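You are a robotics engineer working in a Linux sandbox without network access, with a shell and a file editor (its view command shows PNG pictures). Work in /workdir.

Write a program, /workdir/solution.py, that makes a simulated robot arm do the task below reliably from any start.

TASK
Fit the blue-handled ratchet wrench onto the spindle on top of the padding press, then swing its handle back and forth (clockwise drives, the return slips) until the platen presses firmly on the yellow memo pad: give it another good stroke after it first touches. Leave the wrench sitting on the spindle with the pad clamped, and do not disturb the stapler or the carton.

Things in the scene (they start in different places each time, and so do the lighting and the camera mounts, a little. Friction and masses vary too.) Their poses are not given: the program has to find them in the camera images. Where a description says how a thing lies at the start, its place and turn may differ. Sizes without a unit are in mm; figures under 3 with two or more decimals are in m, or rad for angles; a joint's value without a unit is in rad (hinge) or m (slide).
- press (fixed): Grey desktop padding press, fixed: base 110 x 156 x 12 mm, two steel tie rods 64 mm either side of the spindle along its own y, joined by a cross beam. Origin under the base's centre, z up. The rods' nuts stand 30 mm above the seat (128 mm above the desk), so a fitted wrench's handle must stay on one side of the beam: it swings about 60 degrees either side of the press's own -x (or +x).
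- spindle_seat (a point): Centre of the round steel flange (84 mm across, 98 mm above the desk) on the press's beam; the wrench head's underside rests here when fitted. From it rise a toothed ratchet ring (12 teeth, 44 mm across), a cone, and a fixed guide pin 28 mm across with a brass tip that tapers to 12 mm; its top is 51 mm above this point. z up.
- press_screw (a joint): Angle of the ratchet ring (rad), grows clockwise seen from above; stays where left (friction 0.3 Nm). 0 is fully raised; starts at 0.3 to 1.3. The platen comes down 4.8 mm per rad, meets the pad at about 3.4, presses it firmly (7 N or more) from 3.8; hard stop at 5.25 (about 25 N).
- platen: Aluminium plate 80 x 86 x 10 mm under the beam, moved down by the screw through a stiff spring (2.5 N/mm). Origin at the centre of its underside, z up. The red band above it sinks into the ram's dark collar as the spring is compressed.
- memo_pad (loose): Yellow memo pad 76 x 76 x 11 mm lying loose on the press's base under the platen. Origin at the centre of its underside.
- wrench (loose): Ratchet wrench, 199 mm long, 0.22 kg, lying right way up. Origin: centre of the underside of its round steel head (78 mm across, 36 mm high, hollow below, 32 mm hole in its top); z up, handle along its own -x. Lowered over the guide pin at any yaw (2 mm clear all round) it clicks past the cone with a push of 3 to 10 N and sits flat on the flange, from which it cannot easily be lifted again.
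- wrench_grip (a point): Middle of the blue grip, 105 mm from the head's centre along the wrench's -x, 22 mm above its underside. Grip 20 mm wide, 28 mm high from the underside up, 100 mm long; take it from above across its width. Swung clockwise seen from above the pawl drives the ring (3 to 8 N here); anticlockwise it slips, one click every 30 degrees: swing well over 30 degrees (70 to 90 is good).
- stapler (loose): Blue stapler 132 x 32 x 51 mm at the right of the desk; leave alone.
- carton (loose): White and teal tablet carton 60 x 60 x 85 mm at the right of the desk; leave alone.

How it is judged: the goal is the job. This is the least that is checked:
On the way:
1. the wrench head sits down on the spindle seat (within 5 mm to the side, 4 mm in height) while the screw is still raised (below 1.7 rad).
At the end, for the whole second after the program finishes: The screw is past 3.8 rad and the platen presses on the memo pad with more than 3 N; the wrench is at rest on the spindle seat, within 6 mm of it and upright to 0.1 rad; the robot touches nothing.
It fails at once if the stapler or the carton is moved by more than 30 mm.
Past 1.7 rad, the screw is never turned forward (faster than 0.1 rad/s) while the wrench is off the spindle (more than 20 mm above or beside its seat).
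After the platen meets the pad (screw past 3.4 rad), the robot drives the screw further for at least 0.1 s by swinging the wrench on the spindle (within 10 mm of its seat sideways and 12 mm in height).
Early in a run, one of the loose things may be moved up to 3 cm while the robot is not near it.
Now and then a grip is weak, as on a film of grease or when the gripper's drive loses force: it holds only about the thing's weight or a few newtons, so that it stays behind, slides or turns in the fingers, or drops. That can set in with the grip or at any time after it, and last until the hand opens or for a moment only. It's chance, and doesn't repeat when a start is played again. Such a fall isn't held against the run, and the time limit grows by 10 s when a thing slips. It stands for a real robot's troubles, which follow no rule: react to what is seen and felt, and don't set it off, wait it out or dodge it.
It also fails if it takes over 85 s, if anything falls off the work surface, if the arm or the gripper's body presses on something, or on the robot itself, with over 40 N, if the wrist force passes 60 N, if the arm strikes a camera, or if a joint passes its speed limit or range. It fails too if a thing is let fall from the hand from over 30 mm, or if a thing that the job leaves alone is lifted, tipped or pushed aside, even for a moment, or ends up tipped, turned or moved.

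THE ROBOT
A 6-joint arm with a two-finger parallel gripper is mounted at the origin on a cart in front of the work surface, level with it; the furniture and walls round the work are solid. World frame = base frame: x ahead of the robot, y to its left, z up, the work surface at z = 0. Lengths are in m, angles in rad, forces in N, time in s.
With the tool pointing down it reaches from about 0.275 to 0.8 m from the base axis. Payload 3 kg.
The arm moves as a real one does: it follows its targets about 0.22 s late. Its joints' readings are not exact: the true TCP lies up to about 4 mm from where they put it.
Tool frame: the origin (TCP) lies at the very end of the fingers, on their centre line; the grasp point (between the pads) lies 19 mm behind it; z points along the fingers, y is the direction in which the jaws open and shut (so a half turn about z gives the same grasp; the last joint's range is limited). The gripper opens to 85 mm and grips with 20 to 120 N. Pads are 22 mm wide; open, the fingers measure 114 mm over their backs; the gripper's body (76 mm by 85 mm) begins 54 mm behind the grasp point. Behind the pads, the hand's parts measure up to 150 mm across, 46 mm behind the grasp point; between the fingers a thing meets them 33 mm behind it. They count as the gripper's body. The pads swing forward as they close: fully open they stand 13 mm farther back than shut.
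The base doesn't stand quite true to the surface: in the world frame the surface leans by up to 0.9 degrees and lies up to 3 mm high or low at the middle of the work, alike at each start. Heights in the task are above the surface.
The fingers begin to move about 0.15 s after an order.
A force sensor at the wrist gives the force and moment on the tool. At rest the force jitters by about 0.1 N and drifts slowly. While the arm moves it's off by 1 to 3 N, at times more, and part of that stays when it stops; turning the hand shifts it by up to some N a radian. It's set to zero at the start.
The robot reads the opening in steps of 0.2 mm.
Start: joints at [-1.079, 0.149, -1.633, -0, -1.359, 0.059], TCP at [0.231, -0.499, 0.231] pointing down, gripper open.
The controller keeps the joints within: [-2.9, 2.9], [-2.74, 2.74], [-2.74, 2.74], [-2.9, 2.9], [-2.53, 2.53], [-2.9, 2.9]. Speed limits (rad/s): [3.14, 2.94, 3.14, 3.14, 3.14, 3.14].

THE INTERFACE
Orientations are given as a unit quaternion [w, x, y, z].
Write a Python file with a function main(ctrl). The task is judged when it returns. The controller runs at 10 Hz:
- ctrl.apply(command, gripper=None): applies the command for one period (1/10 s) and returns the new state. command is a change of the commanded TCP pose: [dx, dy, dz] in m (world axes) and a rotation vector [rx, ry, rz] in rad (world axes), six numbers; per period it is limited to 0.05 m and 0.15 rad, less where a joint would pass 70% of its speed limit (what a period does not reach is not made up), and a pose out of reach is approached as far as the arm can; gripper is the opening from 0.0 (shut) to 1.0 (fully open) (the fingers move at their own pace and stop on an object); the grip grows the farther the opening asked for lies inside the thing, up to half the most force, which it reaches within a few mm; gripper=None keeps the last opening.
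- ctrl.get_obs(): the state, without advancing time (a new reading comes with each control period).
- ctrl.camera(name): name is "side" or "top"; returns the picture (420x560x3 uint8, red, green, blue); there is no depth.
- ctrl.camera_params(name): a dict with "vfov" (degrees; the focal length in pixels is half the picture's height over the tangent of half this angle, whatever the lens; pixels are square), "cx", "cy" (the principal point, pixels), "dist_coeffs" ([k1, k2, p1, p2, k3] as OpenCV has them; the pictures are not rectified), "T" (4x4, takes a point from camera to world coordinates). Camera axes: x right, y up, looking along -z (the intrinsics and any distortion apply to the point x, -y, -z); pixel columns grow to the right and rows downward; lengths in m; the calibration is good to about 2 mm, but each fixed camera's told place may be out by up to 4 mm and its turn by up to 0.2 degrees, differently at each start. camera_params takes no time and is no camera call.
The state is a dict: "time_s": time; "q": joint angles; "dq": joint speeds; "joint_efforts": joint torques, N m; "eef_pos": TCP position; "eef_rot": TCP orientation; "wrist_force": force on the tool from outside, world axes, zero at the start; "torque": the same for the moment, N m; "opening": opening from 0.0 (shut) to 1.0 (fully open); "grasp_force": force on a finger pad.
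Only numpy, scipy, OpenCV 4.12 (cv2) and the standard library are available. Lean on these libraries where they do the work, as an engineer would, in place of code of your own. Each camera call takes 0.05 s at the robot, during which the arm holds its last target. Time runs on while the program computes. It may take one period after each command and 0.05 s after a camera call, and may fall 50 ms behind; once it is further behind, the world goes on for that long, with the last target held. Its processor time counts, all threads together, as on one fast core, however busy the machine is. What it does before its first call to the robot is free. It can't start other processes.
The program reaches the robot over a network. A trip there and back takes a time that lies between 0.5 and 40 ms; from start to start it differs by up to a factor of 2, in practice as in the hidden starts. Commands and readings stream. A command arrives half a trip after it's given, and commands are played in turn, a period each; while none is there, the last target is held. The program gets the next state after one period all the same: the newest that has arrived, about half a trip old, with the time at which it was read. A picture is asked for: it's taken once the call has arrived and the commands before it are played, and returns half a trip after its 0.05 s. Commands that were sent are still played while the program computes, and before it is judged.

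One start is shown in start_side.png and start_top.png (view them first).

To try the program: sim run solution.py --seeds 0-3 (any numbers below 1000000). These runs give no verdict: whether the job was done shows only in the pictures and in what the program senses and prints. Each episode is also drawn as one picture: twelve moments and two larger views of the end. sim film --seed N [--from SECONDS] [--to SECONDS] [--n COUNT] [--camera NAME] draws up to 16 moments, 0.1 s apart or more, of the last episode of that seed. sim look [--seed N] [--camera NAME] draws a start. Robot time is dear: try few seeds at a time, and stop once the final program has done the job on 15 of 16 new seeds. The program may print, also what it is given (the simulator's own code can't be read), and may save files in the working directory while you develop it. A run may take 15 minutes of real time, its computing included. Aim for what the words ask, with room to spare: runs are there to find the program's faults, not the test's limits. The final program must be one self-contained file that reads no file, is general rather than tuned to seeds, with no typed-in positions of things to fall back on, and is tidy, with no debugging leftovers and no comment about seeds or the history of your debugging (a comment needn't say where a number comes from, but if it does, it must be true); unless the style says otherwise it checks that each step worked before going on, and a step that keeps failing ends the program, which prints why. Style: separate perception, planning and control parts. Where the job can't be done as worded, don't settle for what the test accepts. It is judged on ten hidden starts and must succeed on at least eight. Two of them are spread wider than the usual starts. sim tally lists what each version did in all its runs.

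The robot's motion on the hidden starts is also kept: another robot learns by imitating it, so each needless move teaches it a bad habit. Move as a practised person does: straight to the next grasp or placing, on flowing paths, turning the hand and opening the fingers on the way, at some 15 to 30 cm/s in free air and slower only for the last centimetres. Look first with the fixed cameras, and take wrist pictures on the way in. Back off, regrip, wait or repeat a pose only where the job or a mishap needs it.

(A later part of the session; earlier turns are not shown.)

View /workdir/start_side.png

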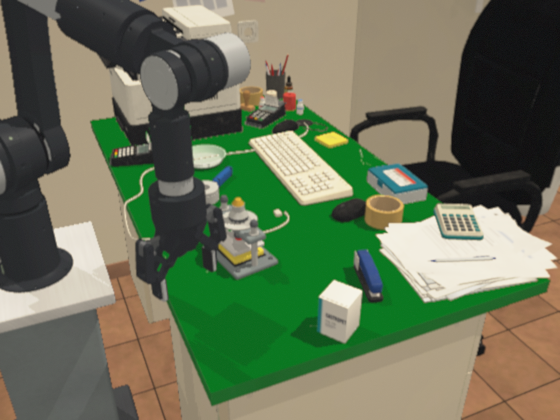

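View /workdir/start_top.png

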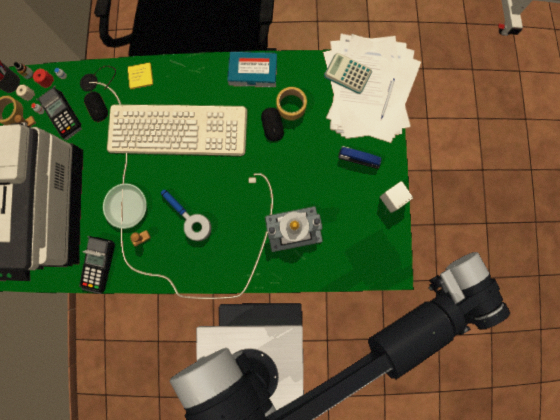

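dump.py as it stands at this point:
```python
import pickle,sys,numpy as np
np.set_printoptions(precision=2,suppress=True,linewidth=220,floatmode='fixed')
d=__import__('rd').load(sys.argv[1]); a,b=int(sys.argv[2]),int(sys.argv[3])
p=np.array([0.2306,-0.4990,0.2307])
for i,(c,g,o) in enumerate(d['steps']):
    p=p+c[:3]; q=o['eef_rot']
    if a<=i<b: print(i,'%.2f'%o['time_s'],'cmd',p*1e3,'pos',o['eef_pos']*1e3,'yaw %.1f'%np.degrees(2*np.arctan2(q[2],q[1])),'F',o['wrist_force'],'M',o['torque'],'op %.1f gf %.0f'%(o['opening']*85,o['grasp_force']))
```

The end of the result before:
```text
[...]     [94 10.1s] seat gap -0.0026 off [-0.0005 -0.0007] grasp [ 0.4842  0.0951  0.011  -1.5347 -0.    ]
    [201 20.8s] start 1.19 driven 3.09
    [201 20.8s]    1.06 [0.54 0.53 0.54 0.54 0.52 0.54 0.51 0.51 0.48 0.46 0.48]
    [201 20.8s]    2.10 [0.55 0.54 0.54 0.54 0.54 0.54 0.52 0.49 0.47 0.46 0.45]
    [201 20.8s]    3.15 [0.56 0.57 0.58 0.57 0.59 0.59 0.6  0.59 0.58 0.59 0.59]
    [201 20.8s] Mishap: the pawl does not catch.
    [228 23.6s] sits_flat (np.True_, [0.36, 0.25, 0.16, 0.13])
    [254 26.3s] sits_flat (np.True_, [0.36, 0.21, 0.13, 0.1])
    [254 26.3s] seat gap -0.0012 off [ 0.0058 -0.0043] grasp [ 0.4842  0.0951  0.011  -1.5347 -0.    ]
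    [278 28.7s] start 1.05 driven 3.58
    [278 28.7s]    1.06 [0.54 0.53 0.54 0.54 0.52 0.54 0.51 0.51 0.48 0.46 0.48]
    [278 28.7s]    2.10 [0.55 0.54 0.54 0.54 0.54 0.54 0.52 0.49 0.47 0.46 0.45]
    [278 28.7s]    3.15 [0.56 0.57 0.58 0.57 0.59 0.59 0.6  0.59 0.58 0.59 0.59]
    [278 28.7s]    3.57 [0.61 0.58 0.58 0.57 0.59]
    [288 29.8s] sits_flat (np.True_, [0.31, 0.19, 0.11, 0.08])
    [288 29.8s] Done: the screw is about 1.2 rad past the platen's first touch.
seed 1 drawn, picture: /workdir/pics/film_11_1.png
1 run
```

```bash
cd /workdir; python3 dump.py r25199_45296 33 125; python3 dump.py r25199_45296 160 204 | cut -c1-10,40-
```

View /workdir/pics/film_11_1.png

```text
33 3.75 cmd [484.21  95.13  10.95] pos [484.99  97.92  21.54] yaw -87.7 F [ 1.05  0.28 -0.47] M [ 0.00  0.01 -0.01] op 50.1 gf 0
34 3.85 cmd [484.21  95.13  10.95] pos [484.36  96.53  15.96] yaw -87.8 F [ 0.09  0.32 -0.72] M [-0.01  0.01  0.00] op 50.1 gf 0
35 3.95 cmd [484.21  95.13  10.95] pos [484.50  95.71  13.70] yaw -87.9 F [-0.45 -0.10 -0.57] M [-0.02  0.00 -0.00] op 50.1 gf 0
36 4.05 cmd [484.21  95.13  12.95] pos [484.59  95.25  12.78] yaw -87.9 F [-0.19  0.36 -0.08] M [-0.01 -0.00 -0.01] op 47.6 gf 0
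37 4.15 cmd [484.21  95.13  12.95] pos [484.59  95.01  12.62] yaw -87.9 F [-0.10  0.10 -0.14] M [-0.01  0.01  0.01] op 33.0 gf 0
38 4.25 cmd [484.21  95.13  12.95] pos [484.76  94.96  12.83] yaw -87.9 F [-5.73 -2.18 17.36] M [-0.23  0.64 -0.20] op 18.7 gf 54
39 4.35 cmd [484.21  95.13  13.56] pos [484.88  94.98  12.84] yaw -87.9 F [ 2.31  1.30 17.98] M [ 0.21 -0.59  0.03] op 18.5 gf 63
40 4.45 cmd [484.21  95.13  17.63] pos [484.87  94.98  12.82] yaw -87.9 F [ 2.35  1.16 17.86] M [ 0.20 -0.58  0.02] op 18.5 gf 63
41 4.55 cmd [484.21  95.13  27.69] pos [484.88  94.99  12.84] yaw -87.9 F [ 2.42  1.24 17.86] M [ 0.21 -0.61  0.02] op 18.5 gf 63
42 4.65 cmd [484.21  95.13  44.66] pos [483.20  94.54  14.25] yaw -87.9 F [ 0.45 -0.55 -3.14] M [-0.10  0.00 -0.01] op 18.5 gf 60
43 4.75 cmd [484.28  94.86  67.63] pos [479.90  93.69  22.03] yaw -87.9 F [ 0.41  0.12 -2.51] M [-0.08 -0.02 -0.00] op 18.5 gf 60
44 4.85 cmd [484.77  93.08  94.05] pos [479.12  93.47  37.51] yaw -87.9 F [ 0.36  0.19 -2.52] M [-0.08 -0.00  0.01] op 18.5 gf 60
45 4.95 cmd [485.96  88.67 120.71] pos [480.62  93.37  58.54] yaw -87.4 F [-1.19 -0.81 -2.94] M [-0.05 -0.01 -0.00] op 18.5 gf 60
46 5.05 cmd [487.97  81.22 144.38] pos [481.80  91.71  82.39] yaw -86.1 F [-1.64 -0.12 -2.65] M [-0.06 -0.01 -0.01] op 18.5 gf 60
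47 5.15 cmd [490.70  71.14 162.36] pos [483.48  88.07 107.28] yaw -83.4 F [ 0.04 -0.42 -1.52] M [-0.04 -0.01 -0.01] op 18.5 gf 60
48 5.25 cmd [493.83  59.55 173.44] pos [485.67  81.99 130.41] yaw -79.1 F [-0.08  1.40 -3.89] M [-0.05 -0.03 -0.01] op 18.5 gf 60
49 5.35 cmd [497.04  47.69 178.28] pos [488.27  73.52 149.23] yaw -73.4 F [-0.49 -1.30 -1.30] M [-0.04 -0.03  0.01] op 18.5 gf 60
50 5.45 cmd [500.25  35.83 179.20] pos [491.05  63.39 162.31] yaw -66.8 F [ 0.74  0.41 -2.12] M [-0.05 -0.03  0.00] op 18.5 gf 60
51 5.55 cmd [503.46  23.97 179.20] pos [493.92  52.37 169.77] yaw -59.6 F [ 1.31 -0.13 -0.85] M [-0.06 -0.04  0.00] op 18.5 gf 60
52 5.65 cmd [506.66  12.11 179.20] pos [496.91  40.95 173.79] yaw -52.1 F [ 1.33  0.49 -3.27] M [-0.05 -0.04  0.00] op 18.5 gf 60
53 5.75 cmd [509.87   0.25 179.20] pos [500.29  29.36 177.11] yaw -44.6 F [ 0.29  2.59 -2.95] M [-0.05 -0.05  0.01] op 18.5 gf 60
54 5.85 cmd [513.08 -11.61 179.20] pos [503.92  17.64 179.76] yaw -37.0 F [ 0.14  0.49 -2.16] M [-0.05 -0.06  0.01] op 18.5 gf 60
55 5.95 cmd [516.29 -23.47 179.20] pos [507.10   5.77 180.40] yaw -29.3 F [-1.01  0.68 -2.86] M [-0.03 -0.06  0.00] op 18.5 gf 60
56 6.05 cmd [519.84 -36.62 179.20] pos [510.11  -6.25 180.44] yaw -21.7 F [ 0.80 -0.66 -0.95] M [-0.02 -0.07  0.00] op 18.5 gf 60
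57 6.22 cmd [523.40 -49.76 179.20] pos [515.26 -26.55 180.55] yaw -9.3 F [-0.05  1.67 -1.60] M [-0.02 -0.07 -0.00] op 18.5 gf 60
58 6.33 cmd [526.95 -62.91 179.20] pos [517.53 -35.79 180.61] yaw -3.2 F [-0.70  0.66 -3.29] M [ 0.03 -0.07  0.00] op 18.5 gf 60
59 6.42 cmd [530.51 -76.06 179.20] pos [520.59 -46.84 180.86] yaw 4.0 F [ 1.38  1.97 -1.58] M [ 0.03 -0.05  0.01] op 18.5 gf 60
60 6.53 cmd [534.07 -89.20 179.20] pos [524.19 -59.50 181.07] yaw 11.8 F [ 0.53  0.48 -2.04] M [ 0.02 -0.07  0.02] op 18.5 gf 60
61 6.62 cmd [ 537.62 -102.35  179.20] pos [528.09 -72.72 181.21] yaw 20.0 F [ 0.79  0.73 -2.86] M [ 0.03 -0.07 -0.00] op 18.5 gf 60
62 6.72 cmd [ 540.29 -112.20  179.20] pos [531.42 -85.43 181.21] yaw 28.3 F [-0.59 -0.65 -1.30] M [ 0.02 -0.04 -0.00] op 18.5 gf 60
63 6.83 cmd [ 542.16 -119.14  179.20] pos [534.73 -97.74 181.22] yaw 36.0 F [-0.35  0.90 -3.83] M [ 0.01 -0.06  0.02] op 18.5 gf 60
64 6.92 cmd [ 543.22 -123.06  179.20] pos [ 537.43 -108.18  181.15] yaw 42.5 F [-1.45  1.26 -2.36] M [ 0.03 -0.06  0.03] op 18.5 gf 60
65 7.03 cmd [ 543.61 -124.50  179.20] pos [ 539.39 -116.01  181.06] yaw 47.4 F [-0.16  0.55 -2.01] M [ 0.03 -0.04  0.02] op 18.5 gf 60
66 7.12 cmd [ 543.65 -124.65  179.20] pos [ 540.65 -121.14  180.98] yaw 50.6 F [-0.44  1.67 -1.44] M [ 0.04 -0.05  0.01] op 18.5 gf 60
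67 7.22 cmd [ 543.65 -124.65  179.20] pos [ 541.31 -123.93  180.91] yaw 52.3 F [-0.24  0.33 -2.78] M [ 0.04 -0.03  0.01] op 18.5 gf 60
68 7.33 cmd [ 543.65 -124.65  179.20] pos [ 542.01 -124.71  180.83] yaw 53.2 F [-0.38  0.64 -1.95] M [ 0.05 -0.03  0.03] op 18.5 gf 60
69 7.58 cmd [ 543.68 -125.15  178.73] pos [ 543.34 -124.93  179.95] yaw 53.8 F [-0.27  0.99 -2.09] M [ 0.06 -0.04  0.01] op 18.5 gf 60
70 7.67 cmd [ 543.79 -127.40  175.78] pos [ 543.51 -125.06  179.73] yaw 53.8 F [-0.00  0.83 -2.05] M [ 0.07 -0.05  0.02] op 18.5 gf 60
71 7.78 cmd [ 543.90 -129.65  169.33] pos [ 543.24 -125.72  178.89] yaw 53.8 F [ 0.02  0.90 -1.45] M [ 0.07 -0.03  0.02] op 18.5 gf 60
72 7.88 cmd [ 543.92 -130.15  160.39] pos [ 542.74 -127.16  176.83] yaw 53.9 F [-0.49  1.28 -2.13] M [ 0.06 -0.01  0.00] op 18.5 gf 60
73 7.97 cmd [ 543.92 -130.15  150.99] pos [ 545.81 -129.34  173.40] yaw 53.8 F [ 0.66  1.08 -0.85] M [ 0.02 -0.09  0.03] op 18.5 gf 60
74 8.07 cmd [ 543.92 -130.15  142.06] pos [ 546.77 -130.49  166.03] yaw 53.8 F [-0.79  1.52 -1.23] M [ 0.04 -0.05  0.03] op 18.5 gf 60
75 8.18 cmd [ 543.92 -130.15  135.61] pos [ 545.27 -130.51  155.70] yaw 53.8 F [-0.19  0.77 -2.06] M [ 0.05 -0.02  0.02] op 18.5 gf 60
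76 8.28 cmd [ 543.92 -130.15  132.61] pos [ 544.46 -130.46  146.47] yaw 53.8 F [-0.62  1.03 -2.06] M [ 0.04 -0.03  0.00] op 18.5 gf 60
77 8.38 cmd [ 543.92 -130.15  129.61] pos [ 544.16 -130.42  139.71] yaw 53.8 F [-0.14  0.88 -1.31] M [ 0.06 -0.04  0.01] op 18.5 gf 60
78 8.47 cmd [ 543.92 -130.15  126.61] pos [ 544.13 -130.45  135.25] yaw 53.8 F [ 0.15  1.10 -2.70] M [ 0.04 -0.04  0.02] op 18.5 gf 60
79 8.57 cmd [ 543.92 -130.15  123.61] pos [ 544.21 -130.44  131.81] yaw 53.8 F [ 0.27  1.05 -2.32] M [ 0.05 -0.04  0.01] op 18.5 gf 60
80 8.68 cmd [ 543.92 -130.15  120.61] pos [ 544.19 -130.55  128.64] yaw 53.8 F [-0.77 -0.44 -0.28] M [-0.36  0.18  0.03] op 18.5 gf 60
81 8.78 cmd [ 543.92 -130.15  117.61] pos [ 544.13 -130.63  125.60] yaw 53.8 F [-0.59 -0.02 -0.41] M [-0.28  0.21  0.01] op 18.5 gf 60
82 8.88 cmd [ 543.92 -130.15  114.93] pos [ 544.03 -130.62  122.38] yaw 53.8 F [-1.02 -0.33 -0.03] M [-0.30  0.24  0.02] op 18.5 gf 60
83 8.97 cmd [ 543.92 -130.15  112.90] pos [ 543.96 -130.60  119.33] yaw 53.8 F [-1.26 -0.44 -1.17] M [-0.26  0.21  0.01] op 18.5 gf 60
84 9.07 cmd [ 543.92 -130.15  111.48] pos [ 543.84 -130.59  116.45] yaw 53.8 F [-1.08 -0.31 -2.20] M [-0.16  0.17 -0.00] op 18.5 gf 60
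85 9.18 cmd [ 543.92 -130.15  110.48] pos [ 543.79 -130.60  114.25] yaw 53.8 F [-0.76 -0.11 -1.93] M [-0.16  0.16  0.01] op 18.5 gf 60
86 9.28 cmd [ 543.92 -130.15  109.48] pos [ 543.87 -130.61  112.72] yaw 53.8 F [-1.06  0.20 -1.92] M [-0.16  0.16  0.01] op 18.5 gf 60
87 9.38 cmd [ 543.92 -130.15  108.48] pos [ 543.91 -130.63  111.54] yaw 53.8 F [-1.49  0.28 -1.92] M [ 0.01  0.19 -0.07] op 18.5 gf 60
88 9.47 cmd [ 543.92 -130.15  107.48] pos [ 543.91 -130.61  110.52] yaw 53.8 F [-1.16  1.20  0.13] M [-0.06  0.31 -0.09] op 18.5 gf 60
89 9.57 cmd [ 543.92 -130.15  106.48] pos [ 544.12 -130.65  109.87] yaw 53.8 F [-2.77  2.27  8.48] M [-0.09  0.76 -0.15] op 18.5 gf 62
90 9.68 cmd [ 543.92 -130.15  110.82] pos [ 544.24 -130.67  109.68] yaw 53.8 F [-3.24  2.90 13.20] M [-0.02  0.96 -0.17] op 18.5 gf 62
91 9.78 cmd [ 543.92 -130.15  110.82] pos [ 544.26 -130.70  109.54] yaw 53.8 F [0.55 0.50 0.13] M [-0.04 -0.06  0.01] op 21.0 gf 0
92 9.88 cmd [ 544.12 -130.60  110.82] pos [ 544.37 -130.34  109.53] yaw 53.8 F [-0.13  0.99  0.14] M [0.00 0.00 0.01] op 24.9 gf 0
93 9.97 cmd [ 544.12 -130.60  110.82] pos [ 544.38 -130.35  109.53] yaw 53.7 F [-0.27  1.04 -0.12] M [-0.00  0.01  0.02] op 24.9 gf 0
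94 10.15 cmd [ 544.47 -130.86  110.82] pos [ 541.65 -132.83  108.84] yaw 53.5 F [0.07 0.73 0.59] M [-0.01  0.00  0.02] op 24.9 gf 0
95 10.25 cmd [ 546.66 -132.54  110.82] pos [ 541.73 -132.38  108.88] yaw 53.4 F [0.10 0.94 0.13] M [0.00 0.00 0.02] op 24.9 gf 0
96 10.35 cmd [ 551.24 -136.47  110.82] pos [ 543.66 -132.32  110.09] yaw 52.8 F [0.18 0.70 0.37] M [0.02 0.00 0.01] op 24.9 gf 0
97 10.45 cmd [ 557.07 -142.46  110.82] pos [ 546.67 -133.10  110.95] yaw 50.9 F [-0.22  0.93  1.18] M [0.00 0.01 0.03] op 24.9 gf 0
98 10.55 cmd [ 562.49 -149.38  110.82] pos [ 551.05 -133.94  111.08] yaw 47.5 F [-0.56 -0.07 -0.60] M [0.01 0.07 0.02] op 24.9 gf 0
99 10.65 cmd [ 567.12 -156.86  110.82] pos [ 556.47 -136.71  111.07] yaw 42.8 F [ 0.03  0.97 -0.56] M [0.04 0.04 0.01] op 24.9 gf 0
100 10.75 cmd [ 570.91 -164.80  110.82] pos [ 561.71 -142.34  111.04] yaw 37.1 F [-0.32  1.57 -0.82] M [0.01 0.05 0.02] op 24.9 gf 0
101 10.85 cmd [ 573.79 -173.11  110.82] pos [ 566.23 -149.18  110.93] yaw 31.1 F [-4.05  3.63  3.20] M [0.30 0.57 0.08] op 24.9 gf 2
102 10.95 cmd [ 575.75 -181.69  110.82] pos [ 569.52 -156.32  110.87] yaw 24.9 F [-3.24  5.53  4.94] M [0.71 0.70 0.09] op 24.9 gf 3
103 11.05 cmd [ 576.76 -190.42  110.82] pos [ 572.83 -164.25  110.82] yaw 18.7 F [-5.11  4.54  4.94] M [0.76 0.71 0.09] op 24.9 gf 3
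104 11.15 cmd [ 576.80 -199.22  110.82] pos [ 575.31 -172.57  110.81] yaw 12.4 F [-2.88  5.01  3.15] M [0.83 0.63 0.10] op 24.9 gf 3
105 11.25 cmd [ 575.87 -207.97  110.82] pos [ 576.85 -181.08  110.80] yaw 6.1 F [-2.00  5.83  4.25] M [0.88 0.55 0.10] op 24.9 gf 3
106 11.35 cmd [ 573.99 -216.56  110.82] pos [ 577.44 -189.72  110.80] yaw -0.2 F [-1.87  7.09  3.48] M [0.92 0.44 0.09] op 24.9 gf 3
107 11.45 cmd [ 571.33 -224.50  110.82] pos [ 577.09 -198.37  110.79] yaw -6.4 F [-1.52  5.10  2.80] M [0.98 0.33 0.10] op 24.9 gf 3
108 11.55 cmd [ 568.89 -230.06  110.82] pos [ 575.79 -206.86  110.77] yaw -12.6 F [-1.54  5.01  4.22] M [0.99 0.24 0.08] op 24.9 gf 3
109 11.65 cmd [ 567.63 -232.55  110.82] pos [ 573.84 -214.49  110.72] yaw -18.2 F [-1.28  4.75  3.19] M [0.99 0.18 0.09] op 24.9 gf 2
110 11.75 cmd [ 567.42 -232.95  110.82] pos [ 571.82 -220.33  110.72] yaw -22.5 F [-0.92  5.22  3.10] M [0.99 0.18 0.09] op 24.9 gf 2
111 11.85 cmd [ 567.67 -232.47  110.82] pos [ 570.35 -223.91  110.71] yaw -25.2 F [-1.85  5.53  3.48] M [0.98 0.25 0.10] op 24.9 gf 2
112 11.95 cmd [ 569.19 -229.45  110.82] pos [ 569.70 -225.49  110.71] yaw -26.4 F [-1.22  5.71  2.85] M [1.03 0.28 0.11] op 24.9 gf 2
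113 12.05 cmd [ 572.05 -222.61  110.82] pos [ 569.66 -225.65  110.74] yaw -26.4 F [-0.52  5.38  2.41] M [0.92 0.16 0.09] op 24.9 gf 2
114 12.15 cmd [ 574.94 -212.77  110.82] pos [ 569.97 -225.80  110.99] yaw -24.4 F [1.26 3.27 0.91] M [ 0.49 -0.18  0.04] op 24.9 gf 1
115 12.25 cmd [ 576.60 -202.11  110.82] pos [ 571.34 -222.95  111.19] yaw -20.3 F [ 0.35  1.01 -0.30] M [ 0.03 -0.09  0.00] op 24.9 gf 0
116 12.35 cmd [ 576.80 -191.32  110.82] pos [ 574.06 -215.89  111.22] yaw -14.3 F [ 1.09 -0.01 -0.70] M [-0.01  0.01  0.01] op 24.9 gf 0
117 12.45 cmd [ 575.56 -180.60  110.82] pos [ 577.06 -206.99  111.01] yaw -7.4 F [0.39 0.25 1.60] M [-0.12  0.08  0.00] op 24.9 gf 0
118 12.55 cmd [ 572.88 -170.14  110.82] pos [ 577.00 -196.46  109.13] yaw 0.0 F [1.42 0.45 1.74] M [-0.05 -0.03  0.00] op 24.9 gf 0
119 12.65 cmd [ 568.82 -160.14  110.82] pos [ 575.18 -185.63  108.54] yaw 7.6 F [1.00 0.10 1.15] M [-0.08 -0.09  0.02] op 24.9 gf 0
120 12.75 cmd [ 563.45 -150.78  110.82] pos [ 573.34 -175.24  108.66] yaw 15.3 F [ 0.23 -1.31  1.25] M [-0.09 -0.15  0.01] op 24.9 gf 0
121 12.85 cmd [ 556.89 -142.26  110.82] pos [ 570.07 -165.27  108.87] yaw 23.0 F [ 0.63  0.92 -0.18] M [ 0.01 -0.03  0.01] op 24.9 gf 0
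122 12.95 cmd [ 550.27 -135.59  110.82] pos [ 564.80 -155.63  108.82] yaw 30.7 F [1.00 0.57 1.35] M [-0.10  0.02  0.00] op 24.9 gf 0
123 13.05 cmd [ 545.80 -131.86  110.82] pos [ 559.13 -147.08  108.91] yaw 38.1 F [-0.05  1.35  0.49] M [ 0.00 -0.11  0.01] op 24.9 gf 0
124 13.15 cmd [ 544.21 -130.67  110.82] pos [ 553.43 -140.23  109.13] yaw 44.4 F [0.38 2.04 0.59] M [ 0.00 -0.10  0.01] op 24.9 gf 0
160 16.75  pos [ 545.36 -133.26  110.97] yaw 52.6 F [-0.35  1.08  0.25] M [ 0.00 -0.00  0.02] op 24.9 gf 0
161 16.85  pos [ 545.44 -133.27  111.05] yaw 50.9 F [-0.13  1.05 -1.11] M [0.02 0.03 0.01] op 24.9 gf 0
162 16.95  pos [ 549.49 -134.03  112.45] yaw 47.6 F [-0.61  0.85  1.21] M [0.01 0.06 0.03] op 24.9 gf 0
163 17.05  pos [ 556.34 -137.17  113.21] yaw 42.9 F [-0.21  1.35 -0.39] M [0.04 0.05 0.02] op 24.9 gf 0
164 17.15  pos [ 561.85 -142.89  113.16] yaw 37.3 F [ 0.02  2.20 -0.13] M [0.05 0.19 0.03] op 24.9 gf 0
165 17.25  pos [ 565.58 -149.41  113.05] yaw 31.3 F [-4.75  5.20  3.91] M [0.87 0.81 0.09] op 24.9 gf 3
166 17.35  pos [ 569.55 -156.83  113.04] yaw 25.1 F [-4.74  3.49  2.46] M [0.64 0.87 0.11] op 24.9 gf 3
167 17.45  pos [ 572.83 -164.79  112.99] yaw 18.8 F [-4.08  4.81  4.81] M [0.76 0.76 0.11] op 24.9 gf 3
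168 17.55  pos [ 575.25 -173.09  113.02] yaw 12.6 F [-3.06  6.15  2.45] M [0.87 0.69 0.11] op 24.9 gf 3
169 17.65  pos [ 576.75 -181.59  113.01] yaw 6.3 F [-4.09  5.01  3.56] M [0.92 0.63 0.10] op 24.9 gf 3
170 17.75  pos [ 577.28 -190.21  112.99] yaw -0.0 F [-3.55  6.50  4.27] M [1.00 0.55 0.11] op 24.9 gf 3
171 17.85  pos [ 576.87 -198.84  112.99] yaw -6.3 F [-1.59  6.47  3.69] M [1.07 0.47 0.11] op 24.9 gf 3
172 17.95  pos [ 575.56 -207.29  112.98] yaw -12.5 F [-1.89  6.72  2.69] M [1.13 0.38 0.12] op 24.9 gf 3
173 18.05  pos [ 573.57 -214.86  112.93] yaw -18.1 F [-1.18  7.27  3.36] M [1.16 0.33 0.12] op 24.9 gf 3
174 18.15  pos [ 571.51 -220.69  112.90] yaw -22.4 F [-1.70  7.28  3.10] M [1.20 0.36 0.12] op 24.9 gf 3
175 18.25  pos [ 570.11 -224.23  112.89] yaw -25.0 F [-1.67  7.02  3.64] M [1.23 0.35 0.14] op 24.9 gf 3
176 18.35  pos [ 569.49 -225.82  112.89] yaw -26.2 F [-1.59  7.23  3.11] M [1.26 0.34 0.13] op 24.9 gf 3
177 18.45  pos [ 569.44 -225.97  112.90] yaw -26.2 F [-1.55  6.31  2.80] M [1.05 0.24 0.10] op 24.9 gf 2
178 18.55  pos [ 569.79 -226.12  113.21] yaw -24.3 F [0.04 3.90 2.03] M [ 0.66 -0.05  0.07] op 24.9 gf 2
179 18.65  pos [ 571.22 -223.19  113.39] yaw -20.2 F [ 0.83  0.58 -0.96] M [ 0.07 -0.14 -0.00] op 24.9 gf 0
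180 18.75  pos [ 573.93 -216.15  113.43] yaw -14.2 F [-0.22  0.00  1.58] M [-0.00 -0.01  0.01] op 24.9 gf 0
181 18.85  pos [ 577.02 -207.17  113.25] yaw -7.3 F [1.47 1.46 1.25] M [-0.01 -0.05 -0.01] op 24.9 gf 0
182 18.95  pos [ 576.90 -196.65  111.33] yaw 0.1 F [ 0.91  0.38 -0.18] M [-0.06 -0.03  0.01] op 24.9 gf 0
183 19.05  pos [ 575.27 -186.10  110.71] yaw 7.5 F [ 0.10  0.61 -0.50] M [-0.06 -0.08  0.01] op 24.9 gf 0
184 19.15  pos [ 574.04 -177.12  110.94] yaw 13.9 F [ 0.42 -0.93 -1.77] M [-0.05 -0.07  0.02] op 24.9 gf 0
185 19.25  pos [ 572.53 -170.63  111.19] yaw 18.6 F [ 2.24 -0.18  0.16] M [-0.13 -0.19  0.01] op 24.9 gf 1
186 19.35  pos [ 571.64 -167.00  111.41] yaw 21.3 F [ 0.73 -0.80 -0.56] M [-0.30 -0.11 -0.02] op 24.9 gf 1
187 19.45  pos [ 570.76 -165.22  111.30] yaw 22.6 F [0.16 0.32 0.19] M [-0.01 -0.00  0.02] op 24.9 gf 0
188 19.55  pos [ 570.58 -164.93  111.26] yaw 22.7 F [ 0.26  0.51 -0.07] M [-0.00 -0.00  0.02] op 24.9 gf 0
189 19.65  pos [ 570.56 -164.94  111.25] yaw 21.1 F [-0.35  0.47  0.20] M [0.01 0.00 0.01] op 24.9 gf 0
190 19.75  pos [ 572.04 -166.61  112.33] yaw 17.8 F [-0.18  0.12  0.34] M [0.05 0.02 0.00] op 24.9 gf 0
191 19.85  pos [ 575.11 -172.66  113.27] yaw 13.0 F [-0.22  0.97 -0.45] M [0.04 0.06 0.02] op 24.9 gf 0
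192 19.95  pos [ 577.36 -180.62  113.28] yaw 7.3 F [ 0.35  0.82 -0.18] M [0.01 0.00 0.01] op 24.9 gf 0
193 20.05  pos [ 578.07 -189.07  113.15] yaw 1.3 F [-0.60  0.89 -0.01] M [0.00 0.01 0.01] op 24.9 gf 0
194 20.15  pos [ 577.66 -197.59  113.09] yaw -4.9 F [-0.25  1.10  0.79] M [ 0.04 -0.05  0.01] op 24.9 gf 0
195 20.25  pos [ 576.48 -205.87  113.02] yaw -10.8 F [0.89 1.59 0.15] M [ 0.04 -0.00  0.01] op 24.9 gf 0
196 20.35  pos [ 574.87 -212.90  113.00] yaw -15.9 F [ 0.63  0.39 -0.13] M [0.01 0.01 0.01] op 24.9 gf 0
197 20.45  pos [ 573.46 -217.79  112.99] yaw -19.4 F [ 1.04  0.80 -1.21] M [0.02 0.00 0.02] op 24.9 gf 0
198 20.55  pos [ 572.46 -220.54  112.97] yaw -21.4 F [0.13 1.14 0.40] M [0.15 0.02 0.02] op 24.9 gf 0
199 20.65  pos [ 571.62 -222.75  112.87] yaw -22.4 F [-0.30  3.08  1.80] M [0.52 0.05 0.07] op 24.9 gf 1
200 20.75  pos [ 571.29 -224.58  112.44] yaw -23.0 F [-0.31  4.87  2.95] M [0.86 0.03 0.07] op 24.9 gf 2
201 20.85  pos [ 571.06 -225.79  112.05] yaw -23.3 F [0.08 5.93 4.11] M [ 1.09 -0.04  0.09] op 24.9 gf 3
202 20.95  pos [ 570.92 -226.42  111.88] yaw -23.4 F [0.55 0.74 1.90] M [ 0.24 -0.17  0.03] op 27.5 gf 1
203 21.05  pos [ 570.50 -227.19  111.54] yaw -23.5 F [0.33 0.31 0.14] M [-0.01 -0.01  0.01] op 42.0 gf 0
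```

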